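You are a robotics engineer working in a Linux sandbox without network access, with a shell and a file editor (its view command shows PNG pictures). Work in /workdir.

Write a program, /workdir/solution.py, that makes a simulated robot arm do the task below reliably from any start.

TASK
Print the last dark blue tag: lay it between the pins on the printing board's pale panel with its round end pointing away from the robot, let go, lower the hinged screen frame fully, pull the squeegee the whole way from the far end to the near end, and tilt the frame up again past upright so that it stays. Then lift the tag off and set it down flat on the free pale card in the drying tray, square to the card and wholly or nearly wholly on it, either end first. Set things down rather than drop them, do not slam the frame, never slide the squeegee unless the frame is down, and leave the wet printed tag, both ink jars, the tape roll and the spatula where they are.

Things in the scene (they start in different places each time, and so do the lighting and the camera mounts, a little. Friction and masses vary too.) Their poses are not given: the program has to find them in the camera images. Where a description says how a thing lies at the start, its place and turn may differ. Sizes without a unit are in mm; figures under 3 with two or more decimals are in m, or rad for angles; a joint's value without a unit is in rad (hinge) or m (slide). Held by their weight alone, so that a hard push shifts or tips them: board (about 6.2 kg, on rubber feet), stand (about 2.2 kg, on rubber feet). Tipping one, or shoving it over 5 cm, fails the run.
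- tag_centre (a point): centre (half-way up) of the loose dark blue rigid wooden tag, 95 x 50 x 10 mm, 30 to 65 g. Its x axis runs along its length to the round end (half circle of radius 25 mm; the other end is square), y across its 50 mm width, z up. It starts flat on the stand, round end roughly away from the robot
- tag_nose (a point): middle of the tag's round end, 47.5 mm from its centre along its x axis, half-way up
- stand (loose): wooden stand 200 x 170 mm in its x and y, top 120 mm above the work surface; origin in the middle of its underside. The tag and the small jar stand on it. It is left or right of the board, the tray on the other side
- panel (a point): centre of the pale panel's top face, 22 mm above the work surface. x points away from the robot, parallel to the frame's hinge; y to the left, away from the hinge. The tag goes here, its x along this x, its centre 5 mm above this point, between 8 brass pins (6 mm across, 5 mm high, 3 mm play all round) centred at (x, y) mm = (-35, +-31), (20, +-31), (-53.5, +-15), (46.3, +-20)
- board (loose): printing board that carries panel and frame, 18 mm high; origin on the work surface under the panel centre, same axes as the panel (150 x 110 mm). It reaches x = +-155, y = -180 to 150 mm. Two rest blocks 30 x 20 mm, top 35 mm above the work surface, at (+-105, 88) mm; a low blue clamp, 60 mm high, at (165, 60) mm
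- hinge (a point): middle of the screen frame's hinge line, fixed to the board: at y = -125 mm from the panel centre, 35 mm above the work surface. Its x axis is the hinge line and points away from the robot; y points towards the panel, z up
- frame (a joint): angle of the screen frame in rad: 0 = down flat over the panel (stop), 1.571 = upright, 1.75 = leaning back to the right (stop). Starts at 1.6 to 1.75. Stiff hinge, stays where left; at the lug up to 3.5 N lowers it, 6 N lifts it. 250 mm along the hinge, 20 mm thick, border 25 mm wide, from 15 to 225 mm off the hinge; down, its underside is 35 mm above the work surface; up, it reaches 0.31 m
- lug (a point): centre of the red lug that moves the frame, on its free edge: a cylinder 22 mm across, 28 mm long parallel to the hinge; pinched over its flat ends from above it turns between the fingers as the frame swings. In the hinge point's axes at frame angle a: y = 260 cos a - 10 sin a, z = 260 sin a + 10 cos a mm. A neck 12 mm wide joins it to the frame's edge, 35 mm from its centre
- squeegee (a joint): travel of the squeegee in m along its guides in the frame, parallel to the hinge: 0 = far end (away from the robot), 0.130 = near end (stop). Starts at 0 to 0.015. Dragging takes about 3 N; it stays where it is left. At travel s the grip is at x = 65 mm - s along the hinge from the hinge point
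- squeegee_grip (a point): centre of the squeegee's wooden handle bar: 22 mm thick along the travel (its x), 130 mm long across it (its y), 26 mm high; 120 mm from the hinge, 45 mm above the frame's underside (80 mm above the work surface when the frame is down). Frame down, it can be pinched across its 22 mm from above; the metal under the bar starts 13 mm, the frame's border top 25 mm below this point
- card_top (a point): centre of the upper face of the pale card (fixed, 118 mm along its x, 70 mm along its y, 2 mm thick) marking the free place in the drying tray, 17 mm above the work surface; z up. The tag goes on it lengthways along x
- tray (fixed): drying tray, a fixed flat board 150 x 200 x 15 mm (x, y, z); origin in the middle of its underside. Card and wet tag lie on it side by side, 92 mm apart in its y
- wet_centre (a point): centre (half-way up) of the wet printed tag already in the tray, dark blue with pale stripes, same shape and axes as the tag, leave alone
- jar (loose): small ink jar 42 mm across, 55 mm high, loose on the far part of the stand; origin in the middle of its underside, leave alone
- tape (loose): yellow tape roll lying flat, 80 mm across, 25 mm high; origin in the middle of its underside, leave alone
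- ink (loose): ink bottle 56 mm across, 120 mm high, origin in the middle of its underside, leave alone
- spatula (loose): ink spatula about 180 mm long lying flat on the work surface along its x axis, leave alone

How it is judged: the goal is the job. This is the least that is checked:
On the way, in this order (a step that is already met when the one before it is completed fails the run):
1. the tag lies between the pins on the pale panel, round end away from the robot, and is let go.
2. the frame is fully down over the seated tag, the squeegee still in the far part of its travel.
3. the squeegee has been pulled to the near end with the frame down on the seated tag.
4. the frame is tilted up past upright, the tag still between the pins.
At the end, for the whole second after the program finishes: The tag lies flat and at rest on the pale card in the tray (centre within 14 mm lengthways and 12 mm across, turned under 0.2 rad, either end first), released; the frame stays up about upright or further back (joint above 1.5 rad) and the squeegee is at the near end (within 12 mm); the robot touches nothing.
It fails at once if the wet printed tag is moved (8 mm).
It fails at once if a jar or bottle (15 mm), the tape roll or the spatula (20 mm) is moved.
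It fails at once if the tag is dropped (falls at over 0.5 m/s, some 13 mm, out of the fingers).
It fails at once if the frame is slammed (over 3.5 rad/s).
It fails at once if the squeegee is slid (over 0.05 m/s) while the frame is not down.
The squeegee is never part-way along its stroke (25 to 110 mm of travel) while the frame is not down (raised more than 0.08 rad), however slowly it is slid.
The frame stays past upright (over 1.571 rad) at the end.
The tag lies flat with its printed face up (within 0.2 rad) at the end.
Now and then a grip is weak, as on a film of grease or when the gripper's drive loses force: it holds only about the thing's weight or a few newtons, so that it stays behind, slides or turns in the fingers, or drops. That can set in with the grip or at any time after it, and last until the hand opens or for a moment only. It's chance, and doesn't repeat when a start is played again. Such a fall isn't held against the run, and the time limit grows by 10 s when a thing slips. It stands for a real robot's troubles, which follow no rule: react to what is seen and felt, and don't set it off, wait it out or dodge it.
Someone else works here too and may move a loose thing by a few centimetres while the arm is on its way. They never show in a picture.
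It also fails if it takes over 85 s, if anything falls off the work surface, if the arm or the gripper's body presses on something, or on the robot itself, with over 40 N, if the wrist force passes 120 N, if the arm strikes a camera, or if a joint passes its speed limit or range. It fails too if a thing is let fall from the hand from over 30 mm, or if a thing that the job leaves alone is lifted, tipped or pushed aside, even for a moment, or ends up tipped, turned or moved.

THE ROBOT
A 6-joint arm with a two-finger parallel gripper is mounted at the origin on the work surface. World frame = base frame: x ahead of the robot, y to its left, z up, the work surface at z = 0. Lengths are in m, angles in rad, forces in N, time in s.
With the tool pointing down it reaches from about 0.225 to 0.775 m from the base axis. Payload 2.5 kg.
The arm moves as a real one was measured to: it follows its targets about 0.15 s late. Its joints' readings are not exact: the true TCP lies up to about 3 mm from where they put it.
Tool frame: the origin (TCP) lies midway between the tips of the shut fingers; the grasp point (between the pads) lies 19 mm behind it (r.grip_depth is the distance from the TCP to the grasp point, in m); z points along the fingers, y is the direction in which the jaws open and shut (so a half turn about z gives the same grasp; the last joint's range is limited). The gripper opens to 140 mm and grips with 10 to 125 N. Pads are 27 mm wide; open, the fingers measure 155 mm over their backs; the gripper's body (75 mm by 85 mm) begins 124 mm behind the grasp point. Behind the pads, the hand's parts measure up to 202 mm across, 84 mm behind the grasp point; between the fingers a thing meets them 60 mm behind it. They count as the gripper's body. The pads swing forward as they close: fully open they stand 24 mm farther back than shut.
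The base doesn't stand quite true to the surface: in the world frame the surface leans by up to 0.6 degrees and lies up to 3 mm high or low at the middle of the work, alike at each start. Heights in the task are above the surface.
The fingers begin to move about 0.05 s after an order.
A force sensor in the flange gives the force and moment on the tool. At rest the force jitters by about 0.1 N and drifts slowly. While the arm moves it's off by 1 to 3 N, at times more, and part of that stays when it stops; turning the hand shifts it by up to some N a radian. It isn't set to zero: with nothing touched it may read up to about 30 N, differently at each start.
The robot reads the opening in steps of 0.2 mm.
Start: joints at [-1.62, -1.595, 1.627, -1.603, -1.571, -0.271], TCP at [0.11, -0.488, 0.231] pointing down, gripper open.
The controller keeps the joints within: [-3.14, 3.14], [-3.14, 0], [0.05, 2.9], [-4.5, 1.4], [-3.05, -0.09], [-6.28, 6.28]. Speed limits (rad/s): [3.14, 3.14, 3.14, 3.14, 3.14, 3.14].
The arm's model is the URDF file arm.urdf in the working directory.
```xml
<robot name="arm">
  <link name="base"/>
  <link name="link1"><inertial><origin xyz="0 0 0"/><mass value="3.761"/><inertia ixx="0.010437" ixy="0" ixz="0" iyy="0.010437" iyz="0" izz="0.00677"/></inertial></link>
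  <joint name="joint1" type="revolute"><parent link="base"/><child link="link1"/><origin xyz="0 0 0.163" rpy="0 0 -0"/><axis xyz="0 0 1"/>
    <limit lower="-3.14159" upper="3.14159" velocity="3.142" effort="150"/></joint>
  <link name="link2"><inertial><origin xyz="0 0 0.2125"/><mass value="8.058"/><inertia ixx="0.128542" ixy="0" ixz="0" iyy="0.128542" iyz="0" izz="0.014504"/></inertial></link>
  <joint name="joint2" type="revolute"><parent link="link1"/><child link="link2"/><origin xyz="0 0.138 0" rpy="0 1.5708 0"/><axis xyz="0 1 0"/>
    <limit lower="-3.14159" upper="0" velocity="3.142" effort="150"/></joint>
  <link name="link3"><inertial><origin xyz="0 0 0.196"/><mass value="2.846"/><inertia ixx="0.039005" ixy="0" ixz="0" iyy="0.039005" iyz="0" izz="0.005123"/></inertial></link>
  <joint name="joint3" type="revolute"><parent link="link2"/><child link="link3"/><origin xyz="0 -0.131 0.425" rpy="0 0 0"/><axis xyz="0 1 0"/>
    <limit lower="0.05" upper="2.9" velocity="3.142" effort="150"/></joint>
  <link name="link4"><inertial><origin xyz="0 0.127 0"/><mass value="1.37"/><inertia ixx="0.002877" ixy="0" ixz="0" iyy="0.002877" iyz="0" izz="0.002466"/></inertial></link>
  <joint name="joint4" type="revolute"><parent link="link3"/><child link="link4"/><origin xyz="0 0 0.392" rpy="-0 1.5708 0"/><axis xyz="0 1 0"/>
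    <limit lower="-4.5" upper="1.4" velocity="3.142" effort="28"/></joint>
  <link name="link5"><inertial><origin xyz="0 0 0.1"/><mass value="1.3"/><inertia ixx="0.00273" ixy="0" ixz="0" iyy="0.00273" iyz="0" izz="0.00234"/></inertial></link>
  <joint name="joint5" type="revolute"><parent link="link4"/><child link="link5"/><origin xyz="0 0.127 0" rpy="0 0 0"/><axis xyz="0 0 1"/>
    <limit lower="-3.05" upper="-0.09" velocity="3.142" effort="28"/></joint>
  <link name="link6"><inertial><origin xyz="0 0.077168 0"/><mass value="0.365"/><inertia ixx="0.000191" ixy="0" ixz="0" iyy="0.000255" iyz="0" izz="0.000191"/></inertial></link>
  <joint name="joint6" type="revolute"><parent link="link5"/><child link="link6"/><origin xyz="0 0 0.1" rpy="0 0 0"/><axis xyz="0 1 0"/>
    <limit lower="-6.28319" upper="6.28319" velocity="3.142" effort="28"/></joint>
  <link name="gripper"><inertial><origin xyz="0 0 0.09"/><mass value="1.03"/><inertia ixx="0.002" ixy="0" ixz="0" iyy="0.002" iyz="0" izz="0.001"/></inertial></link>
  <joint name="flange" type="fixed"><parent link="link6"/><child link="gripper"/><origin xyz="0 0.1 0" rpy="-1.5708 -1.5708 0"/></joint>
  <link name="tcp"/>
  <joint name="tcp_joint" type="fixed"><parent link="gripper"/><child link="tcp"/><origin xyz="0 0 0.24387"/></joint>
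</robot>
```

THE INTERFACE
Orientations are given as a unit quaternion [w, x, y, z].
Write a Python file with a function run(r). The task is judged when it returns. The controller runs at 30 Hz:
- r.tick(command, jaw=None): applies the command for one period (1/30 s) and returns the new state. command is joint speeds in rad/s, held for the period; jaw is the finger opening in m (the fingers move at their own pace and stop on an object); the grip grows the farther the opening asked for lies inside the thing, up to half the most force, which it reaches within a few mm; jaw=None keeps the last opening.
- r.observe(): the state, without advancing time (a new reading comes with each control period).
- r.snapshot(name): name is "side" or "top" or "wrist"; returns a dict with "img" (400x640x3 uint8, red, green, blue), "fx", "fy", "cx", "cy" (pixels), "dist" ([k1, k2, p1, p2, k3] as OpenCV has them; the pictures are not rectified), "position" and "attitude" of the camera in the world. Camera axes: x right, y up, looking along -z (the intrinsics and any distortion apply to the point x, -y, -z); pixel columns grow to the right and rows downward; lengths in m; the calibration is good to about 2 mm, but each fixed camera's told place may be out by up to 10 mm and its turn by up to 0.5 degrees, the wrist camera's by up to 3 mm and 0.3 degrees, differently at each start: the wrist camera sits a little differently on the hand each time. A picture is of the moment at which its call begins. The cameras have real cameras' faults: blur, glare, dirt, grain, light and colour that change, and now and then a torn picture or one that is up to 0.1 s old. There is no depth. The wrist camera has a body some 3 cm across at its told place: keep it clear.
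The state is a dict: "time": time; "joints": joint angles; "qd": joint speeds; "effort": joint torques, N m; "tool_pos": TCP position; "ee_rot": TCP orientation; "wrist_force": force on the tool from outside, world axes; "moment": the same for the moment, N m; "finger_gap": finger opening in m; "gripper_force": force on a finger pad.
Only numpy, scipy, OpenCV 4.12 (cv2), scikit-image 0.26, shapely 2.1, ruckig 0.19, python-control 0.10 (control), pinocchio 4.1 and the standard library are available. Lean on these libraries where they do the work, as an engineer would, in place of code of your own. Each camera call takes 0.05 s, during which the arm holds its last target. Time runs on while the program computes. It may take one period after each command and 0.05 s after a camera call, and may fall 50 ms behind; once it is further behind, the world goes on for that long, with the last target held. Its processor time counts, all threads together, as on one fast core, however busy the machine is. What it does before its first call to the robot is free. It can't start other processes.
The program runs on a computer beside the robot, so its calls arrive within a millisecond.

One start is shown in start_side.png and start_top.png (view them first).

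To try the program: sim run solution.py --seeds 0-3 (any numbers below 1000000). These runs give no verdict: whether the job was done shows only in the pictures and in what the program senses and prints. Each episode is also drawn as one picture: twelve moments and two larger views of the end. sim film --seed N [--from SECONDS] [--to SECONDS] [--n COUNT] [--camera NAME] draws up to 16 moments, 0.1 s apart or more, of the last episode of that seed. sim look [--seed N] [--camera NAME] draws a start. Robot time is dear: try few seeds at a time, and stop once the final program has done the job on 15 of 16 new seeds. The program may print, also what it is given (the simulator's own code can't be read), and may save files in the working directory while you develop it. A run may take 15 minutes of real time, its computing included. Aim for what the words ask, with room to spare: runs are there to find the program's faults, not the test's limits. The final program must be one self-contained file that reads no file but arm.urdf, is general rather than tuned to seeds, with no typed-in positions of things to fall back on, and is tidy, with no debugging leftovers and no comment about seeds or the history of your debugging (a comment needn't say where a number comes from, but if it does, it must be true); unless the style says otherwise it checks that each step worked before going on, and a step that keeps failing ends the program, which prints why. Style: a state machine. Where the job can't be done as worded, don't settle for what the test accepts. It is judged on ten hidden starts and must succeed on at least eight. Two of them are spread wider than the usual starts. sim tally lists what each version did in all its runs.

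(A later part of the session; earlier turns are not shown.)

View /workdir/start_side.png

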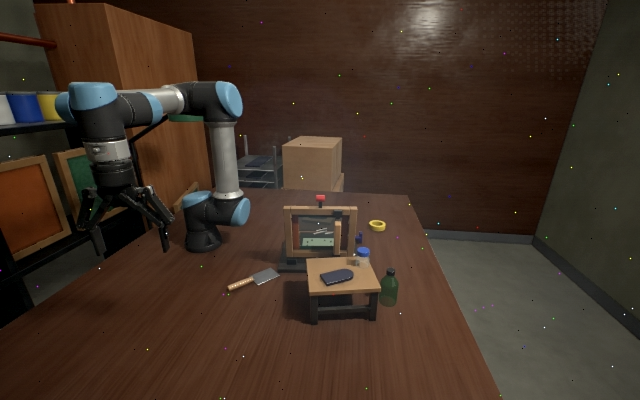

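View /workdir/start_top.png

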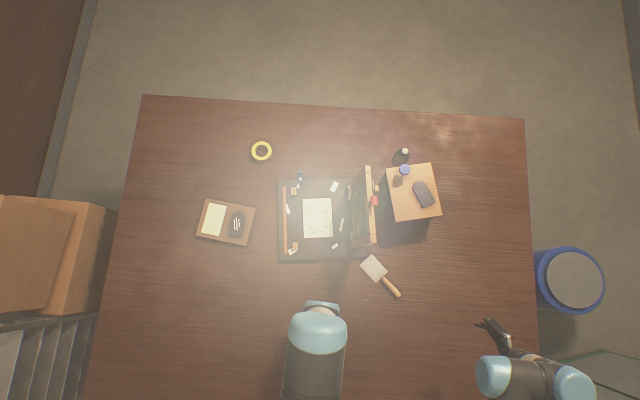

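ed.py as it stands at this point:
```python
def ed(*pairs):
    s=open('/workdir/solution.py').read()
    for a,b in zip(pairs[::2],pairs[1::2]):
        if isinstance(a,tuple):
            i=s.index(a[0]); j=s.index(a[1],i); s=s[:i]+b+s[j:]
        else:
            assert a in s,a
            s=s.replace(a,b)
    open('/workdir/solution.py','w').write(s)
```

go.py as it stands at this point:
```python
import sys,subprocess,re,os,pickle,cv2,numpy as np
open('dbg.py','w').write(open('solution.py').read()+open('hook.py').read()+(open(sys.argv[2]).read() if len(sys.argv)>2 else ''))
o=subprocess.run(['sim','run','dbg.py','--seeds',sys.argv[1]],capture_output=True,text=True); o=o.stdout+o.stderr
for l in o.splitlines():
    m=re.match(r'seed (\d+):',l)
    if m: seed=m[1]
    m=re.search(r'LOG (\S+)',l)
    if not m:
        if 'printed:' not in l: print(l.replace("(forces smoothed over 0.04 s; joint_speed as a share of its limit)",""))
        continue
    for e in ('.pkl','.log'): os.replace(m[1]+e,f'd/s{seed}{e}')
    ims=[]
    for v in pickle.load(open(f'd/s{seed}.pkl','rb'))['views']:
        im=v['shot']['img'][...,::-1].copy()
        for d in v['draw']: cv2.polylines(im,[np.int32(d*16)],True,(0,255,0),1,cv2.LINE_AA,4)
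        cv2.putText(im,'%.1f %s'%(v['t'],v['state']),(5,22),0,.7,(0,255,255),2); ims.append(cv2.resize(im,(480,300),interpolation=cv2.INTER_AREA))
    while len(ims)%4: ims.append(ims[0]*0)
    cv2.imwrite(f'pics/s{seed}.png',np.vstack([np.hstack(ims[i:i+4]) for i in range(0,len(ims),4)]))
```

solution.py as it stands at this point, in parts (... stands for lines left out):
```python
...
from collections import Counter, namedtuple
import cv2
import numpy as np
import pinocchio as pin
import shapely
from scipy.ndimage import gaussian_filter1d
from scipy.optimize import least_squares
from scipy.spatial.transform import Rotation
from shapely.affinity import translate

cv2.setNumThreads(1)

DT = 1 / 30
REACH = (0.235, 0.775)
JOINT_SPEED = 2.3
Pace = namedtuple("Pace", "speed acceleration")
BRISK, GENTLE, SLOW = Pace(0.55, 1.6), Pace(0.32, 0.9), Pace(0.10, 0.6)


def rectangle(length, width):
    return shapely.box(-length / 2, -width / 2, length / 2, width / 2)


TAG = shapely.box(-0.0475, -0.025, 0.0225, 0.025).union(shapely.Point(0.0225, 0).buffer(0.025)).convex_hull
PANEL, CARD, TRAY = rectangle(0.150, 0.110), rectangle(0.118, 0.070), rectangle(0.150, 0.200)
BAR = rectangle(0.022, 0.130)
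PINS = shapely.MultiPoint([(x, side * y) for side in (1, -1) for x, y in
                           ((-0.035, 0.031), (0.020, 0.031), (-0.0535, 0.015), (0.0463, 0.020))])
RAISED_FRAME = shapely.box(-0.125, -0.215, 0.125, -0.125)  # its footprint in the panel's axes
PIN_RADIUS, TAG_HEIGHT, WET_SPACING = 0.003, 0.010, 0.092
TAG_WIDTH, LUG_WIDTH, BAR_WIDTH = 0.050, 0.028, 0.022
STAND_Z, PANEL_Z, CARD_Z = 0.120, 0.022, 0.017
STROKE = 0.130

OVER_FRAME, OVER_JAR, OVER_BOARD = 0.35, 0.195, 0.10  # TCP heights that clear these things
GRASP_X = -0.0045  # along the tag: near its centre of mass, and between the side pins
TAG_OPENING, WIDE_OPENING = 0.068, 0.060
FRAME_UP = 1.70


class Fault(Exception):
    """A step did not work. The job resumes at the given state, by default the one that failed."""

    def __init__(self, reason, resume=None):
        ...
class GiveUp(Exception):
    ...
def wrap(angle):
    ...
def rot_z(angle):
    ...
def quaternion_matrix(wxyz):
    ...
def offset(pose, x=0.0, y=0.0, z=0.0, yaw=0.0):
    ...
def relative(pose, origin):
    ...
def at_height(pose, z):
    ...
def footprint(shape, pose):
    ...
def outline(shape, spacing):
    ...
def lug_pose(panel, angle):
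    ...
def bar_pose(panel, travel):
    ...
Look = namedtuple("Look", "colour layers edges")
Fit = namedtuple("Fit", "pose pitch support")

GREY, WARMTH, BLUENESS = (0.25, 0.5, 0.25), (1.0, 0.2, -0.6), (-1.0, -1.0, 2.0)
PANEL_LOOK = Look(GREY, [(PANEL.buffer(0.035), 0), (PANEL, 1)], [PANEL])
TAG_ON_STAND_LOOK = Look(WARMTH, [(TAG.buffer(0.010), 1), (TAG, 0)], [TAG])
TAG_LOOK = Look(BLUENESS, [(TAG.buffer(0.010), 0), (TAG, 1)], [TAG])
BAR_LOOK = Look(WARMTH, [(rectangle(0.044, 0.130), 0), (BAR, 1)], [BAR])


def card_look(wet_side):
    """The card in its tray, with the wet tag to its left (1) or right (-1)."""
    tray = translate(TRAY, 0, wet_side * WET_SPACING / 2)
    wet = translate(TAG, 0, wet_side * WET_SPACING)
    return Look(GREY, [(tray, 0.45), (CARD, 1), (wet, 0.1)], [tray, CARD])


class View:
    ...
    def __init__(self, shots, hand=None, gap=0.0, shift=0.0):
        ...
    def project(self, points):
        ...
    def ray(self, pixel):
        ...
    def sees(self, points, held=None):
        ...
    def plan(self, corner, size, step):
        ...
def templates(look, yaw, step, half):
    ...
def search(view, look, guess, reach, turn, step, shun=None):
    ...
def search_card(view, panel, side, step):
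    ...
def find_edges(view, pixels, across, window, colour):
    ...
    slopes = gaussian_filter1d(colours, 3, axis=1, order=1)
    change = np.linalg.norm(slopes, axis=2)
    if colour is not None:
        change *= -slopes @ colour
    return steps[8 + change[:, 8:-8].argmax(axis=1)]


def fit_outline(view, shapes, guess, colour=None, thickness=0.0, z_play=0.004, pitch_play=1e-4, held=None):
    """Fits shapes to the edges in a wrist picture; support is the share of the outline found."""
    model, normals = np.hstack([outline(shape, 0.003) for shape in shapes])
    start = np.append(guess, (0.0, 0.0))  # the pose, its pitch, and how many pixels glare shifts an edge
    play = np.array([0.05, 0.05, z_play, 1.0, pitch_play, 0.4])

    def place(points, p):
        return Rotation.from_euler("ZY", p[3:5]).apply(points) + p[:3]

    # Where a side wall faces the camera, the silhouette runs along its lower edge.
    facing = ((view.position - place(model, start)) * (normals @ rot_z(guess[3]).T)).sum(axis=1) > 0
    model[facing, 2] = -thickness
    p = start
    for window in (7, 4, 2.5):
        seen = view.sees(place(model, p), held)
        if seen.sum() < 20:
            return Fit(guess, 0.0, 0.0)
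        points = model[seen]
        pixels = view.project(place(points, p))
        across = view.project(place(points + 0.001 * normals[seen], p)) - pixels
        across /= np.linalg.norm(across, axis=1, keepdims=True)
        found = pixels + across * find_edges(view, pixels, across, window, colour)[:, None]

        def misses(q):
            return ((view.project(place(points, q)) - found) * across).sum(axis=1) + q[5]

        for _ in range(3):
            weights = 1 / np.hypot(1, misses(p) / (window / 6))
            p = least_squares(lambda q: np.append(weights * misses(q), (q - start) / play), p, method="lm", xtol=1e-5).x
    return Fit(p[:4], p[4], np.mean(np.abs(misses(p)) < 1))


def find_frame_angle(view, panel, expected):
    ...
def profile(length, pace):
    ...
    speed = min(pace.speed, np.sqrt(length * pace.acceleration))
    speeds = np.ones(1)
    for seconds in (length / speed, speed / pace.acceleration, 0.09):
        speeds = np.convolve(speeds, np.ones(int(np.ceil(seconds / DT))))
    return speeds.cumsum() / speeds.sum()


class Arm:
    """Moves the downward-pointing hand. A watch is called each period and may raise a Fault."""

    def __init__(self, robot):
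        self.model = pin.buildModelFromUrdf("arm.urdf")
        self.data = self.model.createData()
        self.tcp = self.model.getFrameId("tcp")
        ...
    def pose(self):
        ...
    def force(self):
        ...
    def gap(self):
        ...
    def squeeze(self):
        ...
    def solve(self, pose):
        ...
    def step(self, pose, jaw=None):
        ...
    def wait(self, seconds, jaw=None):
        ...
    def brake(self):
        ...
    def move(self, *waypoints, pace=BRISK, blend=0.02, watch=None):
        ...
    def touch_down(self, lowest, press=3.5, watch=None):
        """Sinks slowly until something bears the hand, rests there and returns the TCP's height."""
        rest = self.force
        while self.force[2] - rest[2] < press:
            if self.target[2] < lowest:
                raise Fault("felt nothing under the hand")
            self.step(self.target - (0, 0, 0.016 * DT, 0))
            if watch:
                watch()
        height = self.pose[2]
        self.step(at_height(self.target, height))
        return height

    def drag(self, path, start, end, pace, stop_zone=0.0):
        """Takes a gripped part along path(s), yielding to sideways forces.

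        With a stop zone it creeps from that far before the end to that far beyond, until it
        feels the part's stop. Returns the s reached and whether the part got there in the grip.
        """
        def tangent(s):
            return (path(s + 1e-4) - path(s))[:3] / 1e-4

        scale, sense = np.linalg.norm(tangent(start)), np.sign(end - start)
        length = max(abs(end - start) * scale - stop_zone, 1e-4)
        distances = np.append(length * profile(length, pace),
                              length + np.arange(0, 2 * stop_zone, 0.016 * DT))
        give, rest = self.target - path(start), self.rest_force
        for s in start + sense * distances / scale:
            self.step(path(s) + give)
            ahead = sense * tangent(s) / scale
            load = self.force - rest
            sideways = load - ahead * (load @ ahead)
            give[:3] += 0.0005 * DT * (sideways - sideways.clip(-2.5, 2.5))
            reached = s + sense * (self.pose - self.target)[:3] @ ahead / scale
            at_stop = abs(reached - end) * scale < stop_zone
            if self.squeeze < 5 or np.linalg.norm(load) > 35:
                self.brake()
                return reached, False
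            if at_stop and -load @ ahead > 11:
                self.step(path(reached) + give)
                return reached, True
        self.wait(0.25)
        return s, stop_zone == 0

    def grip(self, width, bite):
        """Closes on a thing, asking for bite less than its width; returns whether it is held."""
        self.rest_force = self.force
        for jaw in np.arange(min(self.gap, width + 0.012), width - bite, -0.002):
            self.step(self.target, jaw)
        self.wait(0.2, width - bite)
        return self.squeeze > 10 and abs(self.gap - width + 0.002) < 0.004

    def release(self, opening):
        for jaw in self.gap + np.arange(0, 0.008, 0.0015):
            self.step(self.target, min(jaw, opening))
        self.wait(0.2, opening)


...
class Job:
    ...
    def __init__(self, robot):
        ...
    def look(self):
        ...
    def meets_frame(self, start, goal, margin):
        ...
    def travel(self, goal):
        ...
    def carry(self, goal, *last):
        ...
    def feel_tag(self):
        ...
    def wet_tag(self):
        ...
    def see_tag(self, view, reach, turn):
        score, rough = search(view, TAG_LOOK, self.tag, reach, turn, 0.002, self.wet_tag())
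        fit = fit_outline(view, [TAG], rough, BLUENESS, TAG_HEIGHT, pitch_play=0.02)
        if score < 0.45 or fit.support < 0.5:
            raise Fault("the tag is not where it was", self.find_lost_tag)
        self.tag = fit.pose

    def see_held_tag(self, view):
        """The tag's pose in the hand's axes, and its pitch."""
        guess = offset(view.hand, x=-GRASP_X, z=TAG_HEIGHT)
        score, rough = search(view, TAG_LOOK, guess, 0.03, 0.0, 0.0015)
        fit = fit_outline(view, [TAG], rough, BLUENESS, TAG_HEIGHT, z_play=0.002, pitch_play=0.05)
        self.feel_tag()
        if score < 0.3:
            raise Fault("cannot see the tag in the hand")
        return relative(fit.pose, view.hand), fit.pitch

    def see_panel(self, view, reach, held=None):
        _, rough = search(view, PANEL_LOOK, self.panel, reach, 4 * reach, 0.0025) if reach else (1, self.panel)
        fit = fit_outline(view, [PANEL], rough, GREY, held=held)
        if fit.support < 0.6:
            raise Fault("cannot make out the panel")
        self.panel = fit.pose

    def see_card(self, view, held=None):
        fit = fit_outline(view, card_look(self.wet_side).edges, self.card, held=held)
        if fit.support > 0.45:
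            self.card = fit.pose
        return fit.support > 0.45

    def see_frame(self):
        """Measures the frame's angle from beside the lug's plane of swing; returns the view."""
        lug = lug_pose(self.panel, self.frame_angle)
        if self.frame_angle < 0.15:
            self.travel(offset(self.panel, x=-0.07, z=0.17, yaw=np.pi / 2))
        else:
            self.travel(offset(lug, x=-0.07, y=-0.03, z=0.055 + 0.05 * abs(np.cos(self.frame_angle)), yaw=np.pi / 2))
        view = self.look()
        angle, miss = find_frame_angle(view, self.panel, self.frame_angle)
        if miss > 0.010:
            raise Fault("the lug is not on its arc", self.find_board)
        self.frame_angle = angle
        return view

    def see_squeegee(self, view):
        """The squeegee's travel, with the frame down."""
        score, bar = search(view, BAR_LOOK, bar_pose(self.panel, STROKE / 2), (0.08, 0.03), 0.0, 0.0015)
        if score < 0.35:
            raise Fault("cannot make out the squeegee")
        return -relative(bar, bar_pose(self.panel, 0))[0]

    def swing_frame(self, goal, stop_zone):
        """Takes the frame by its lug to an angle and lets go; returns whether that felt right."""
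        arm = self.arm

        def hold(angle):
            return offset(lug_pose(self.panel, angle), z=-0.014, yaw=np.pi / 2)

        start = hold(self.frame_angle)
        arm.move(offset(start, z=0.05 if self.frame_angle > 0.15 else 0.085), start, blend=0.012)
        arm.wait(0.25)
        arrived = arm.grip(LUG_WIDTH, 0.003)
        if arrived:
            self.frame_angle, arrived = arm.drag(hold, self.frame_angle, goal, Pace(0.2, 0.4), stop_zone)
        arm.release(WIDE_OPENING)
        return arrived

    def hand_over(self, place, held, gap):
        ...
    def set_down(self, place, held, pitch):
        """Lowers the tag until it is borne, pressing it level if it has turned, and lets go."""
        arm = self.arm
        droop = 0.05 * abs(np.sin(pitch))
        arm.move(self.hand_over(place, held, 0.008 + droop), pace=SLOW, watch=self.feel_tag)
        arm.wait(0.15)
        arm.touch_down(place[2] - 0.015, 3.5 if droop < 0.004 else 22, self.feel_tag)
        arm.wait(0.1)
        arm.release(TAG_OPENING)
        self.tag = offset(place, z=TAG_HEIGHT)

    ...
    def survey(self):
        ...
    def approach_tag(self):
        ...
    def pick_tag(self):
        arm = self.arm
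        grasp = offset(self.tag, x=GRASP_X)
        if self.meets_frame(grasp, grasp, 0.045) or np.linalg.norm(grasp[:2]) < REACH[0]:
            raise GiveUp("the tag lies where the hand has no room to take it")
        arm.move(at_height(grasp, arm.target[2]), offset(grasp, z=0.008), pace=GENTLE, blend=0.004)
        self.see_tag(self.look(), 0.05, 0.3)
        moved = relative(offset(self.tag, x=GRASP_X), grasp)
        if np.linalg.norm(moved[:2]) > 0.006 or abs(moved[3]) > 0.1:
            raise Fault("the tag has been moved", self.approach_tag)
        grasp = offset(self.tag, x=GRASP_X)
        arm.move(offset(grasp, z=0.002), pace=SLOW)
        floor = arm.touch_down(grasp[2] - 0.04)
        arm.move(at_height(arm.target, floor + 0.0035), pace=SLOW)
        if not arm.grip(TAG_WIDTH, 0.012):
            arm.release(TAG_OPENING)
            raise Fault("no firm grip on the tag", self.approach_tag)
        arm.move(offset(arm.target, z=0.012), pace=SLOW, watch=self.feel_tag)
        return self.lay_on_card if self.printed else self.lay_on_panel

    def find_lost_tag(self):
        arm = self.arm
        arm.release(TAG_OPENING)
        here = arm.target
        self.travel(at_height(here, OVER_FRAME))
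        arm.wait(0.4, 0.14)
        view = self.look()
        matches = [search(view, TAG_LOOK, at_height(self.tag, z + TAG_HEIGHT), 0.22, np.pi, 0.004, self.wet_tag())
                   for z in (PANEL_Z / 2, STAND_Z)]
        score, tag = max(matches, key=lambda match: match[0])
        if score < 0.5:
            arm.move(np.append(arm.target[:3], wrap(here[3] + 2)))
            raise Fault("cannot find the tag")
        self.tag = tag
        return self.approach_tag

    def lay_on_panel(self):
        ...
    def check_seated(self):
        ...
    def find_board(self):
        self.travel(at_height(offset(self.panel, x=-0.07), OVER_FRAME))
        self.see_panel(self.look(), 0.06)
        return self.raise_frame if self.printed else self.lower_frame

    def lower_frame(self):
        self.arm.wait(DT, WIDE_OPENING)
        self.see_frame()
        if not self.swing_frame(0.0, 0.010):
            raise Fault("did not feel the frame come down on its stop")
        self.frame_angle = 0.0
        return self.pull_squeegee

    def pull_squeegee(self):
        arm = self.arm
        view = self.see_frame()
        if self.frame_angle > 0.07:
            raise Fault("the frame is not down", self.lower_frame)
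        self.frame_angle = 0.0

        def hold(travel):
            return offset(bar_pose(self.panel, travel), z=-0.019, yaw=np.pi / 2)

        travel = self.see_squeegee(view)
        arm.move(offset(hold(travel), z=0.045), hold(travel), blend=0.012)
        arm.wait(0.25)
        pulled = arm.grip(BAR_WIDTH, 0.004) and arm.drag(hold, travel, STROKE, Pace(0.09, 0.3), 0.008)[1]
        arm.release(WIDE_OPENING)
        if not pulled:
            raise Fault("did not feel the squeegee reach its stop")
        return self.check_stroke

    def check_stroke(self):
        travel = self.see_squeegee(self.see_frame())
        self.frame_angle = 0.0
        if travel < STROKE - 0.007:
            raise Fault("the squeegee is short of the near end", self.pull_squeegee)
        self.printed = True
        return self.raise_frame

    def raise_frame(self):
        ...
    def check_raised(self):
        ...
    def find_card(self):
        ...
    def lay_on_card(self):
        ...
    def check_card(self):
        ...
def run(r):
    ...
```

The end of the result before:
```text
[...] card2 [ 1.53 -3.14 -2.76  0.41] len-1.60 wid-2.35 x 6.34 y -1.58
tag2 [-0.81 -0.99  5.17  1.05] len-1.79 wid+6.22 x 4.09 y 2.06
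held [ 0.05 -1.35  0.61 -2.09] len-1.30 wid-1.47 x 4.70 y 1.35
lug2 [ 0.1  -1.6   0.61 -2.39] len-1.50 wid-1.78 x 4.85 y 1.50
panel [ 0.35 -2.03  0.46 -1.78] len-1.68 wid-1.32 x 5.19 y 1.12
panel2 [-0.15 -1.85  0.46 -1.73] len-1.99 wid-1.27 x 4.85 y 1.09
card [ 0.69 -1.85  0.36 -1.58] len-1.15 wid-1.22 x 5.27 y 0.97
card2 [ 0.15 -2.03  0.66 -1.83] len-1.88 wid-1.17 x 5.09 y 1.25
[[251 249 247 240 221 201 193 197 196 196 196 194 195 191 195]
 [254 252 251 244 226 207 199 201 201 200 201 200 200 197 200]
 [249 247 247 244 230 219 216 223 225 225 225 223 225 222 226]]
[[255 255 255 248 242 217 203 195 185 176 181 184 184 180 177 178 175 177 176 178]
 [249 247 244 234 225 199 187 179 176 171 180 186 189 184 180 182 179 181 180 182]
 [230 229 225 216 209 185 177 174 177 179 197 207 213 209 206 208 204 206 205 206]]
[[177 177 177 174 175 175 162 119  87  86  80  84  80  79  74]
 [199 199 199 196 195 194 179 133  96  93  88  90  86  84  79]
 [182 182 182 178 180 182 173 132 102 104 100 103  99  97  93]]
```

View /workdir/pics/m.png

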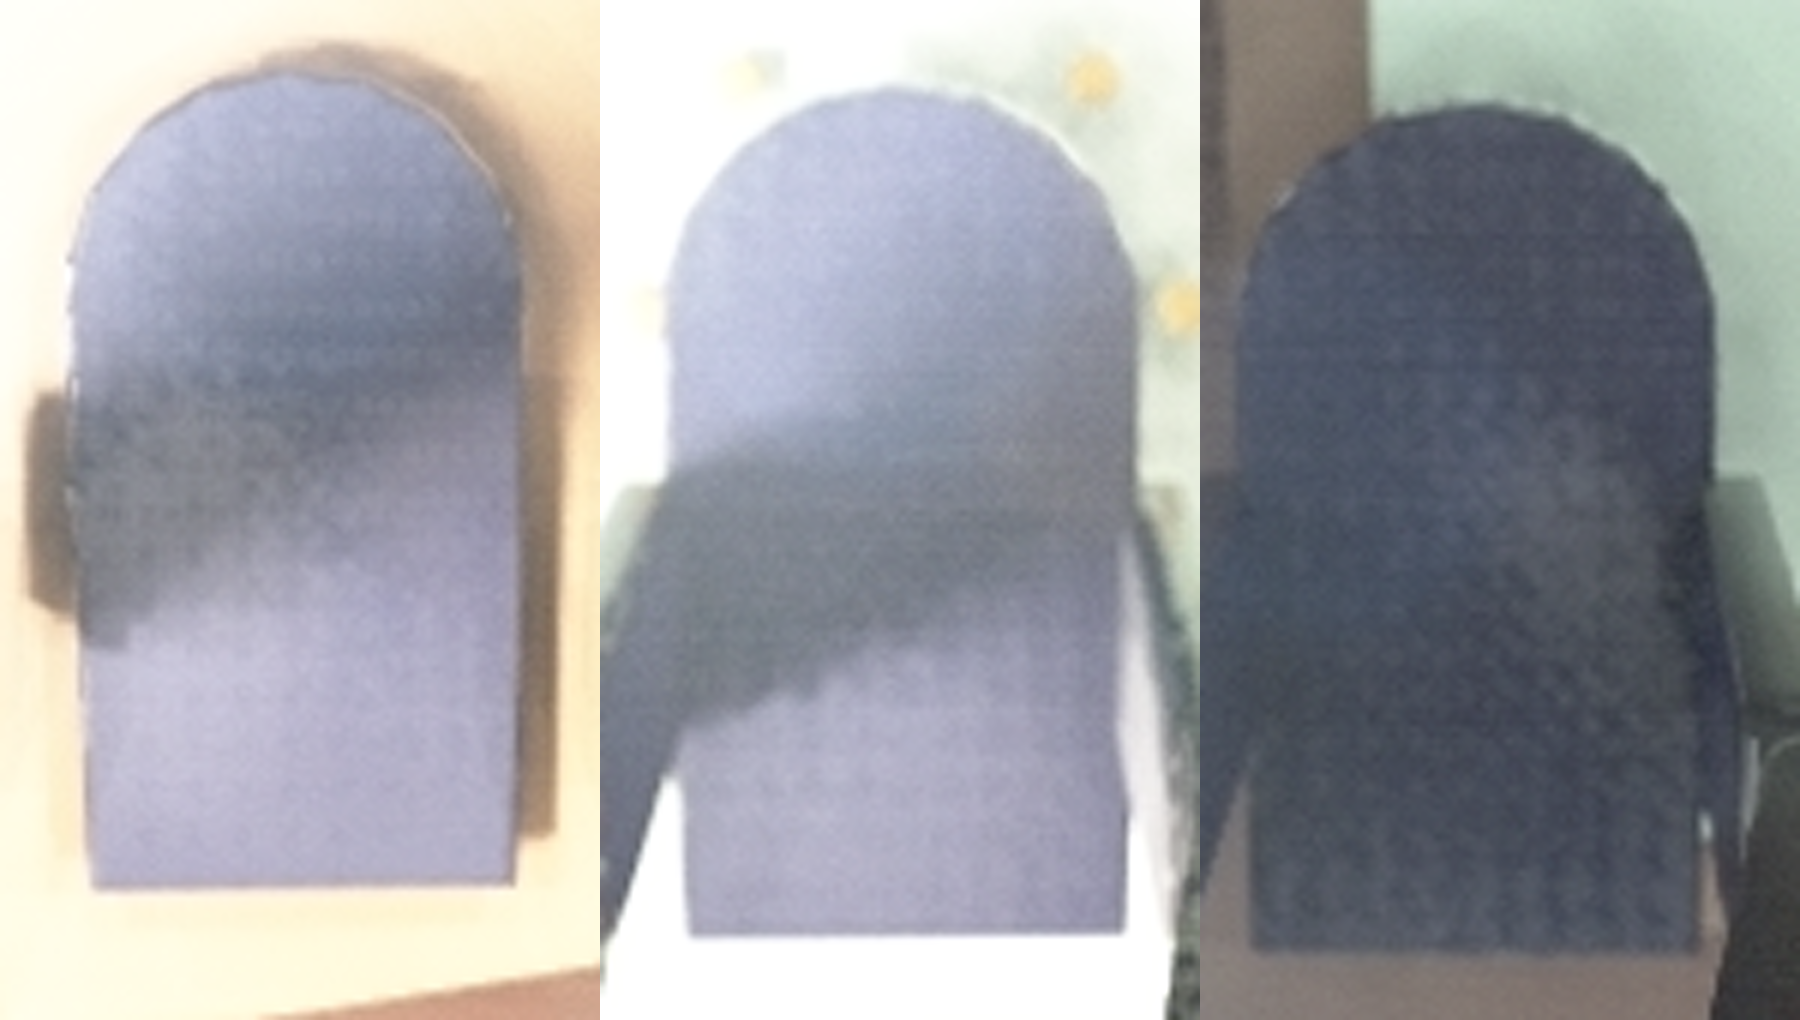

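```bash
cd /workdir; python3 - <<'E'
from ed import ed
ed("BAR = rectangle(0.022, 0.130)\n","""FRAME = rectangle(0.210, 0.250)  # x runs from the hinge to the lug
CARRIAGE = rectangle(0.020, 0.030)  # the squeegee's grey slider on the frame's free border
BOARD = shapely.box(-0.155, -0.180, 0.155, 0.150)
""",
("BAR_LOOK =","\n\ndef card_look"),"""FRAME_LOOK = Look(WARMTH, [(FRAME.buffer(0.012), 0), (FRAME, 1), (FRAME.buffer(-0.025), 0.4)], [FRAME])
CARRIAGE_LOOK = Look(WARMTH, [(rectangle(0.020, 0.070), 1), (CARRIAGE, 0)], [CARRIAGE])
""",
"colour=None, thickness=0.0, z_play=0.004, pitch_play=1e-4,","colour=None, z_play=0.001, yaw_play=1.0, pitch_play=1e-4,",
"z_play, 1.0, pitch_play, 0.4]","z_play, yaw_play, pitch_play, 1.5]",
("    # Where a side wall","    p = start"),"",
"[TAG], rough, BLUENESS, TAG_HEIGHT, pitch_play=0.02)","[TAG], rough, BLUENESS, pitch_play=0.005)",
("        fit = fit_outline(view, [TAG], rough, BLUENESS, TAG_HEIGHT, z_play","        self.feel_tag()"),
"""        fit = fit_outline(view, [TAG], rough, BLUENESS, yaw_play=0.002, pitch_play=0.2)
        if abs(fit.pitch) < 0.1:
            fit = fit_outline(view, [TAG], rough, BLUENESS, z_play=0.0005, yaw_play=0.002)
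""",
"fit_outline(view, [PANEL], rough, GREY","fit_outline(view, [PANEL], at_height(rough, PANEL_Z), GREY",
".edges, self.card, held",".edges, at_height(self.card, CARD_Z), held",
("    def see_frame(self)","    def swing_frame"),'''    def see_lug(self):
        """Measures the frame's angle, looking at the lug from beside its plane of swing."""
        lug = lug_pose(self.panel, self.frame_angle)
        if self.frame_angle > 1.3:
            self.travel(offset(lug, x=-0.06, y=-0.03, z=0.06, yaw=np.pi / 2))
        else:
            self.travel(offset(lug, x=-0.17, y=-0.06, z=0.11, yaw=np.pi / 2))
        angle, miss = find_frame_angle(self.look(), self.panel, self.frame_angle)
        if miss > 0.012:
            raise Fault("the lug is not on its arc", self.find_board)
        self.frame_angle = np.clip(angle, 0.005, FRAME_STOP)

    def see_squeegee(self):
        """Checks that the frame is down and returns the squeegee's travel."""
        self.travel(offset(self.panel, x=-0.02, y=-0.03, z=0.14, yaw=np.pi / 2))
        view = self.look()
        expected = offset(self.panel, y=-0.005, z=0.055 - PANEL_Z, yaw=np.pi / 2)
        _, rough = search(view, FRAME_LOOK, expected, 0.05, 0.08, 0.003)
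        frame = fit_outline(view, [FRAME], rough, WARMTH, z_play=0.004, pitch_play=0.05)
        if frame.support < 0.5 or abs(frame.pitch) > 0.05:
            raise Fault("the frame is not down", self.lower_frame)
        if np.linalg.norm(frame.pose[:2] - expected[:2]) > 0.012:
            self.panel = at_height(offset(frame.pose, x=0.005, yaw=-np.pi / 2), self.panel[2])
        middle = offset(frame.pose, x=0.092, z=0.005)
        score, carriage = search(view, CARRIAGE_LOOK, middle, (0.075, 0.003 + 0.075 * abs(self.panel[3])), 0.0, 0.001)
        if score < 0.4:
            raise Fault("cannot make out the squeegee")
        return STROKE / 2 + relative(carriage, middle)[1]

''',
"FRAME_UP = 1.70","FRAME_UP, FRAME_STOP = 1.69, 1.75",
"        self.see_frame()\n","        self.see_lug()\n",
("        view = self.see_frame()","\n        def hold(travel)"),"",
"travel = self.see_squeegee(view)","travel = min(self.see_squeegee(), STROKE - 0.001)",
("        travel = self.see_squeegee(self.see_frame())","            raise"),"        if self.see_squeegee() < STROKE - 0.006:\n",
"length + np.arange(0, 2 * stop_zone, 0.016 * DT))","np.arange(length, abs(end - start) * scale + stop_zone, CREEP * DT))",
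"0.016 * DT","CREEP * DT","JOINT_SPEED = 2.3\n","JOINT_SPEED = 2.3\nCREEP = 0.014  # speed at which the hand feels for a contact\n",
'''            sideways = load - ahead * (load @ ahead)
            give[:3] += 0.0005 * DT * (sideways - sideways.clip(-2.5, 2.5))
''','''            give += yielding(load - ahead * (load @ ahead))
''',
"class Arm:",'''def yielding(load):
    """How far the hand gives way to a force in one period; small readings are sensor error."""
    return np.append(0.0005 * DT * (load - load.clip(-2.5, 2.5)), 0)


class Arm:''',
("    def grip(","    def release"),'''    def grip(self, width, bite):
        """Closes to bite inside a thing's width, centring on it; returns whether the grip is firm."""
        self.rest_force = self.force
        for jaw in [*np.arange(self.gap, width - bite, -0.002), *[width - bite] * 6]:
            self.step(self.target + yielding(self.force - self.rest_force), jaw)
        return self.squeeze > 6000 * min(bite, 0.005) and abs(self.gap - width + 0.002) < 0.004

''',
'''            arm.release(TAG_OPENING)
            raise Fault("no firm grip on the tag", self.approach_tag)''','''            arm.release(TAG_OPENING)
            arm.move(offset(grasp, z=0.008), pace=SLOW)
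            raise Fault("no firm grip on the tag")''',
"arm.move(offset(grasp, z=0.002), pace=SLOW)","arm.move(grasp, pace=SLOW)",
"WIDE_OPENING = 0.068, 0.060","WIDE_OPENING = 0.068, 0.052",
"        self.tag = tag\n        return self.approach_tag",'''        if tag[2] < STAND_Z:
            raised = footprint(BOARD, self.panel) | footprint(card_look(self.wet_side).edges[0], self.card)
            tag[2] = TAG_HEIGHT + (0.018 if shapely.contains_xy(raised, *tag[:2]) else 0.0)
        self.tag = tag
        return self.approach_tag''',
"self.swing_frame(0.0, 0.010)","self.swing_frame(0.0, 0.012)","Pace(0.09, 0.3), 0.008","Pace(0.09, 0.3), 0.010",
"return self.raise_frame if self.printed else","return self.check_raised if self.printed else")
E
sed -i 's/BAR_LOOK/CARRIAGE_LOOK/;s/in BAR\./in CARRIAGE./' hook.py; python3 go.py 0-2; cat d/s2.log
```

View /workdir/pics/s2.png

```text
seed 0: ran (54.03 s, 1.78 s of it while the program computed)
  peaks : {'wrist_N': 26.89, 'joint_speed': 0.71}
    seat [-0.0001  0.0001  0.0097 -0.0042]
    frame 1.696
    card [-0.0006 -0.0002  0.0108 -0.0021]
    52.7 The tag is printed and lies on the card.
seed 1: ran (54.33 s, 1.77 s of it while the program computed)
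  peaks : {'wrist_N': 20.76, 'joint_speed': 0.58}
    seat [-0.      0.      0.0097 -0.0045]
    frame 1.662
    card [-0.0001  0.      0.0116 -0.0008]
    53.0 The tag is printed and lies on the card.
seed 2: ran (57.28 s, 2.23 s of it while the program computed)
  peaks : {'wrist_N': 26.43, 'joint_speed': 0.7}; upsets: ['board was moved 19 mm at 9.3 s']
    seat [ 0.0016 -0.0014  0.0101 -0.0117]
    frame 1.680
    40.8 approach_tag: the tag is not where it was; trying again
    card [-0.0002 -0.0004  0.0108  0.006 ]
    56.0 The tag is printed and lies on the card.
seed 0 drawn, picture: /workdir/pics/film_9_0.png
seed 1 drawn, picture: /workdir/pics/film_9_1.png
seed 2 drawn, picture: /workdir/pics/film_9_2.png
3 run
0.0 survey
0.6 approach_tag
   search ['TAG_LOOK'] 0.9 [ 0.451   0.292   0.13   -0.4688]
   fit ['TAG'] [ 0.4506  0.292   0.1299 -0.4849] pitch -0.000 sup 0.82 rel [ 0.0134 -0.0055 -0.0704 -0.0161]
3.5 pick_tag
   search ['TAG_LOOK'] 0.85 [ 0.4506  0.292   0.1299 -0.4849]
   fit ['TAG'] [ 0.4506  0.2918  0.1297 -0.4917] pitch -0.001 sup 0.85 rel [ 0.0046 -0.0001 -0.0084 -0.0069]
   6.2 touch_down 0.11734479443025178 gap 0.0681 sq 7.7 dF [ 5.2  1.4 16.1]
   7.1 grip True gap 0.0464 sq 61.7 dF [ 3.5  1.7 12.4]
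7.5 lay_on_panel
   search ['TAG_LOOK'] 0.66 [ 0.503  -0.0492  0.0922 -0.0556]
   fit ['TAG'] [ 0.5029 -0.049   0.092  -0.0556] pitch 0.017 sup 0.95 rel [ 0.003  -0.0014  0.0098 -0.    ]
   fit ['TAG'] [ 0.5028 -0.0491  0.0922 -0.0556] pitch 0.000 sup 0.95 rel [ 0.0029 -0.0014  0.01   -0.    ]
   search ['PANEL_LOOK'] 0.76 [ 0.5525 -0.0625  0.022  -0.1127]
   fit ['PANEL'] [ 0.5517 -0.063   0.022  -0.0865] pitch -0.000 sup 1.00 rel [ 0.0525 -0.0126 -0.0602 -0.0309]
   search ['TAG_LOOK'] 0.61 [ 0.5516 -0.0616  0.046  -0.0864]
   fit ['TAG'] [ 0.5516 -0.0614  0.0459 -0.0864] pitch -0.008 sup 0.95 rel [ 0.003   0.0001  0.0099 -0.    ]
   fit ['TAG'] [ 0.5517 -0.0615  0.046  -0.0864] pitch -0.000 sup 0.95 rel [0.0031 0.     0.01   0.    ]
   fit ['PANEL'] [ 0.5528 -0.061   0.022  -0.0859] pitch 0.000 sup 1.00 rel [ 0.0041  0.0006 -0.014   0.0005]
   12.6 touch_down 0.020817633029034516 gap 0.0464 sq 63.2 dF [ 3.9  0.5 15.9]
13.1 check_seated
   search ['PANEL_LOOK'] 0.77 [ 0.5503 -0.061   0.022  -0.0859]
   fit ['PANEL'] [ 0.5519 -0.0616  0.0218 -0.0859] pitch -0.000 sup 1.00 rel [ 0.0437 -0.0006 -0.0602  0.    ]
   search ['TAG_LOOK'] 0.82 [ 0.5528 -0.063   0.032  -0.0859]
   fit ['TAG'] [ 0.5534 -0.0631  0.0319 -0.0976] pitch -0.000 sup 0.52 rel [ 0.0453 -0.0021 -0.0501 -0.0117]
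14.3 lower_frame
   lug [1.69   1.64   0.0082]
   18.4 grip True gap 0.0264 sq 35.4 dF [29.2  4.2  5.2]
   22.1 drag (np.float64(0.0016849310614419884), True) gap 0.0262 sq 38.0 dF [18.7  6.8 14.6]
22.5 pull_squeegee
   search ['FRAME_LOOK'] 0.6 [ 0.5525 -0.0686  0.0548  1.4849]
   fit ['FRAME'] [ 0.5534 -0.0696  0.0506  1.4814] pitch -0.003 sup 0.94 rel [ 0.0217 -0.0221 -0.1112 -0.0032]
   search ['CARRIAGE_LOOK'] 0.77 [0.6147 0.0176 0.0556 1.4814]
   26.0 grip True gap 0.0197 sq 43.6 dF [1.1 0.6 5.1]
   28.5 drag (np.float64(0.12864745295903793), True) gap 0.0197 sq 42.8 dF [17.4  5.4 12.5]
28.9 check_stroke
   search ['FRAME_LOOK'] 0.61 [ 0.5525 -0.0686  0.0548  1.4849]
   fit ['FRAME'] [ 0.5535 -0.0696  0.0511  1.4807] pitch -0.003 sup 0.93 rel [ 0.022  -0.0226 -0.1106 -0.0041]
   search ['CARRIAGE_LOOK'] 0.77 [0.4968 0.0296 0.0561 1.4807]
30.2 raise_frame
   32.1 grip True gap 0.0264 sq 36.1 dF [2.3 0.7 2.5]
   35.1 drag (np.float64(1.69), True) gap 0.0262 sq 35.7 dF [ 6.1  6.6 12.5]
35.5 check_raised
   lug [1.69   1.68   0.0062]
36.8 find_card
   search [] 0.71 [ 0.5069 -0.4566  0.017  -0.0857]
   search [] 0.86 [ 0.5019 -0.4566  0.017  -0.0857]
   fit ['CARD'] [ 0.5048 -0.4565  0.0163 -0.1067] pitch 0.000 sup 0.89 rel [ 0.0967 -0.1277 -0.3338 -0.0227]
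38.7 approach_tag
   search ['TAG_LOOK'] 0.81 [ 0.5514 -0.0631  0.0319 -0.0976]
   fit ['TAG'] [ 0.5523 -0.0626  0.0319 -0.1065] pitch -0.000 sup 0.47 rel [ 0.019   0.0004 -0.0704 -0.0089]
!! approach_tag: the tag is not where it was; trying again
40.8 find_lost_tag
   search ['TAG_LOOK'] 0.85 [ 0.5494 -0.0631  0.021  -0.0976]
   search ['TAG_LOOK'] 0.63 [ 0.5534 -0.0631  0.13   -0.19  ]
43.3 approach_tag
   search ['TAG_LOOK'] 0.81 [ 0.5514 -0.0631  0.028  -0.0976]
   fit ['TAG'] [ 0.5503 -0.0609  0.028  -0.0942] pitch 0.000 sup 0.84 rel [ 0.0208  0.0023 -0.0704  0.0034]
44.7 pick_tag
   search ['TAG_LOOK'] 0.78 [ 0.5503 -0.0629  0.028  -0.1371]
   fit ['TAG'] [ 0.5505 -0.0607  0.0281 -0.0969] pitch 0.000 sup 0.71 rel [ 0.0047  0.0002 -0.0081 -0.0027]
   47.3 touch_down 0.016585386053589495 gap 0.0681 sq 11.5 dF [ 8.7  1.7 24.1]
   48.3 grip True gap 0.0464 sq 61.6 dF [1.4 1.  7.9]
48.6 lay_on_card
   search ['TAG_LOOK'] 0.69 [ 0.4708 -0.4526  0.0862 -0.1066]
   fit ['TAG'] [ 0.4699 -0.4525  0.0861 -0.1066] pitch 0.001 sup 0.98 rel [0.0051 0.0002 0.0099 0.0001]
   fit ['TAG'] [ 0.4699 -0.4525  0.0862 -0.1066] pitch -0.000 sup 0.98 rel [0.0051 0.0002 0.01   0.    ]
   fit ['CARD'] [ 0.5072 -0.4569  0.0145 -0.1108] pitch 0.000 sup 0.75 rel [ 0.0427 -0.0002 -0.0617 -0.0041]
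   54.3 touch_down 0.014289921342433554 gap 0.0464 sq 62.9 dF [ 1.6  2.3 12.6]
54.8 check_card
   fit ['CARD'] [ 0.5066 -0.4571  0.0134 -0.1092] pitch 0.000 sup 0.77 rel [ 0.0441 -0.0002 -0.0812  0.0017]
   search ['TAG_LOOK'] 0.93 [ 0.5072 -0.4569  0.0245 -0.1108]
   fit ['TAG'] [ 0.5064 -0.4575  0.0241 -0.1032] pitch -0.000 sup 1.00 rel [ 0.0439 -0.0006 -0.0704  0.0077]
!! The tag is printed and lies on the card.
```

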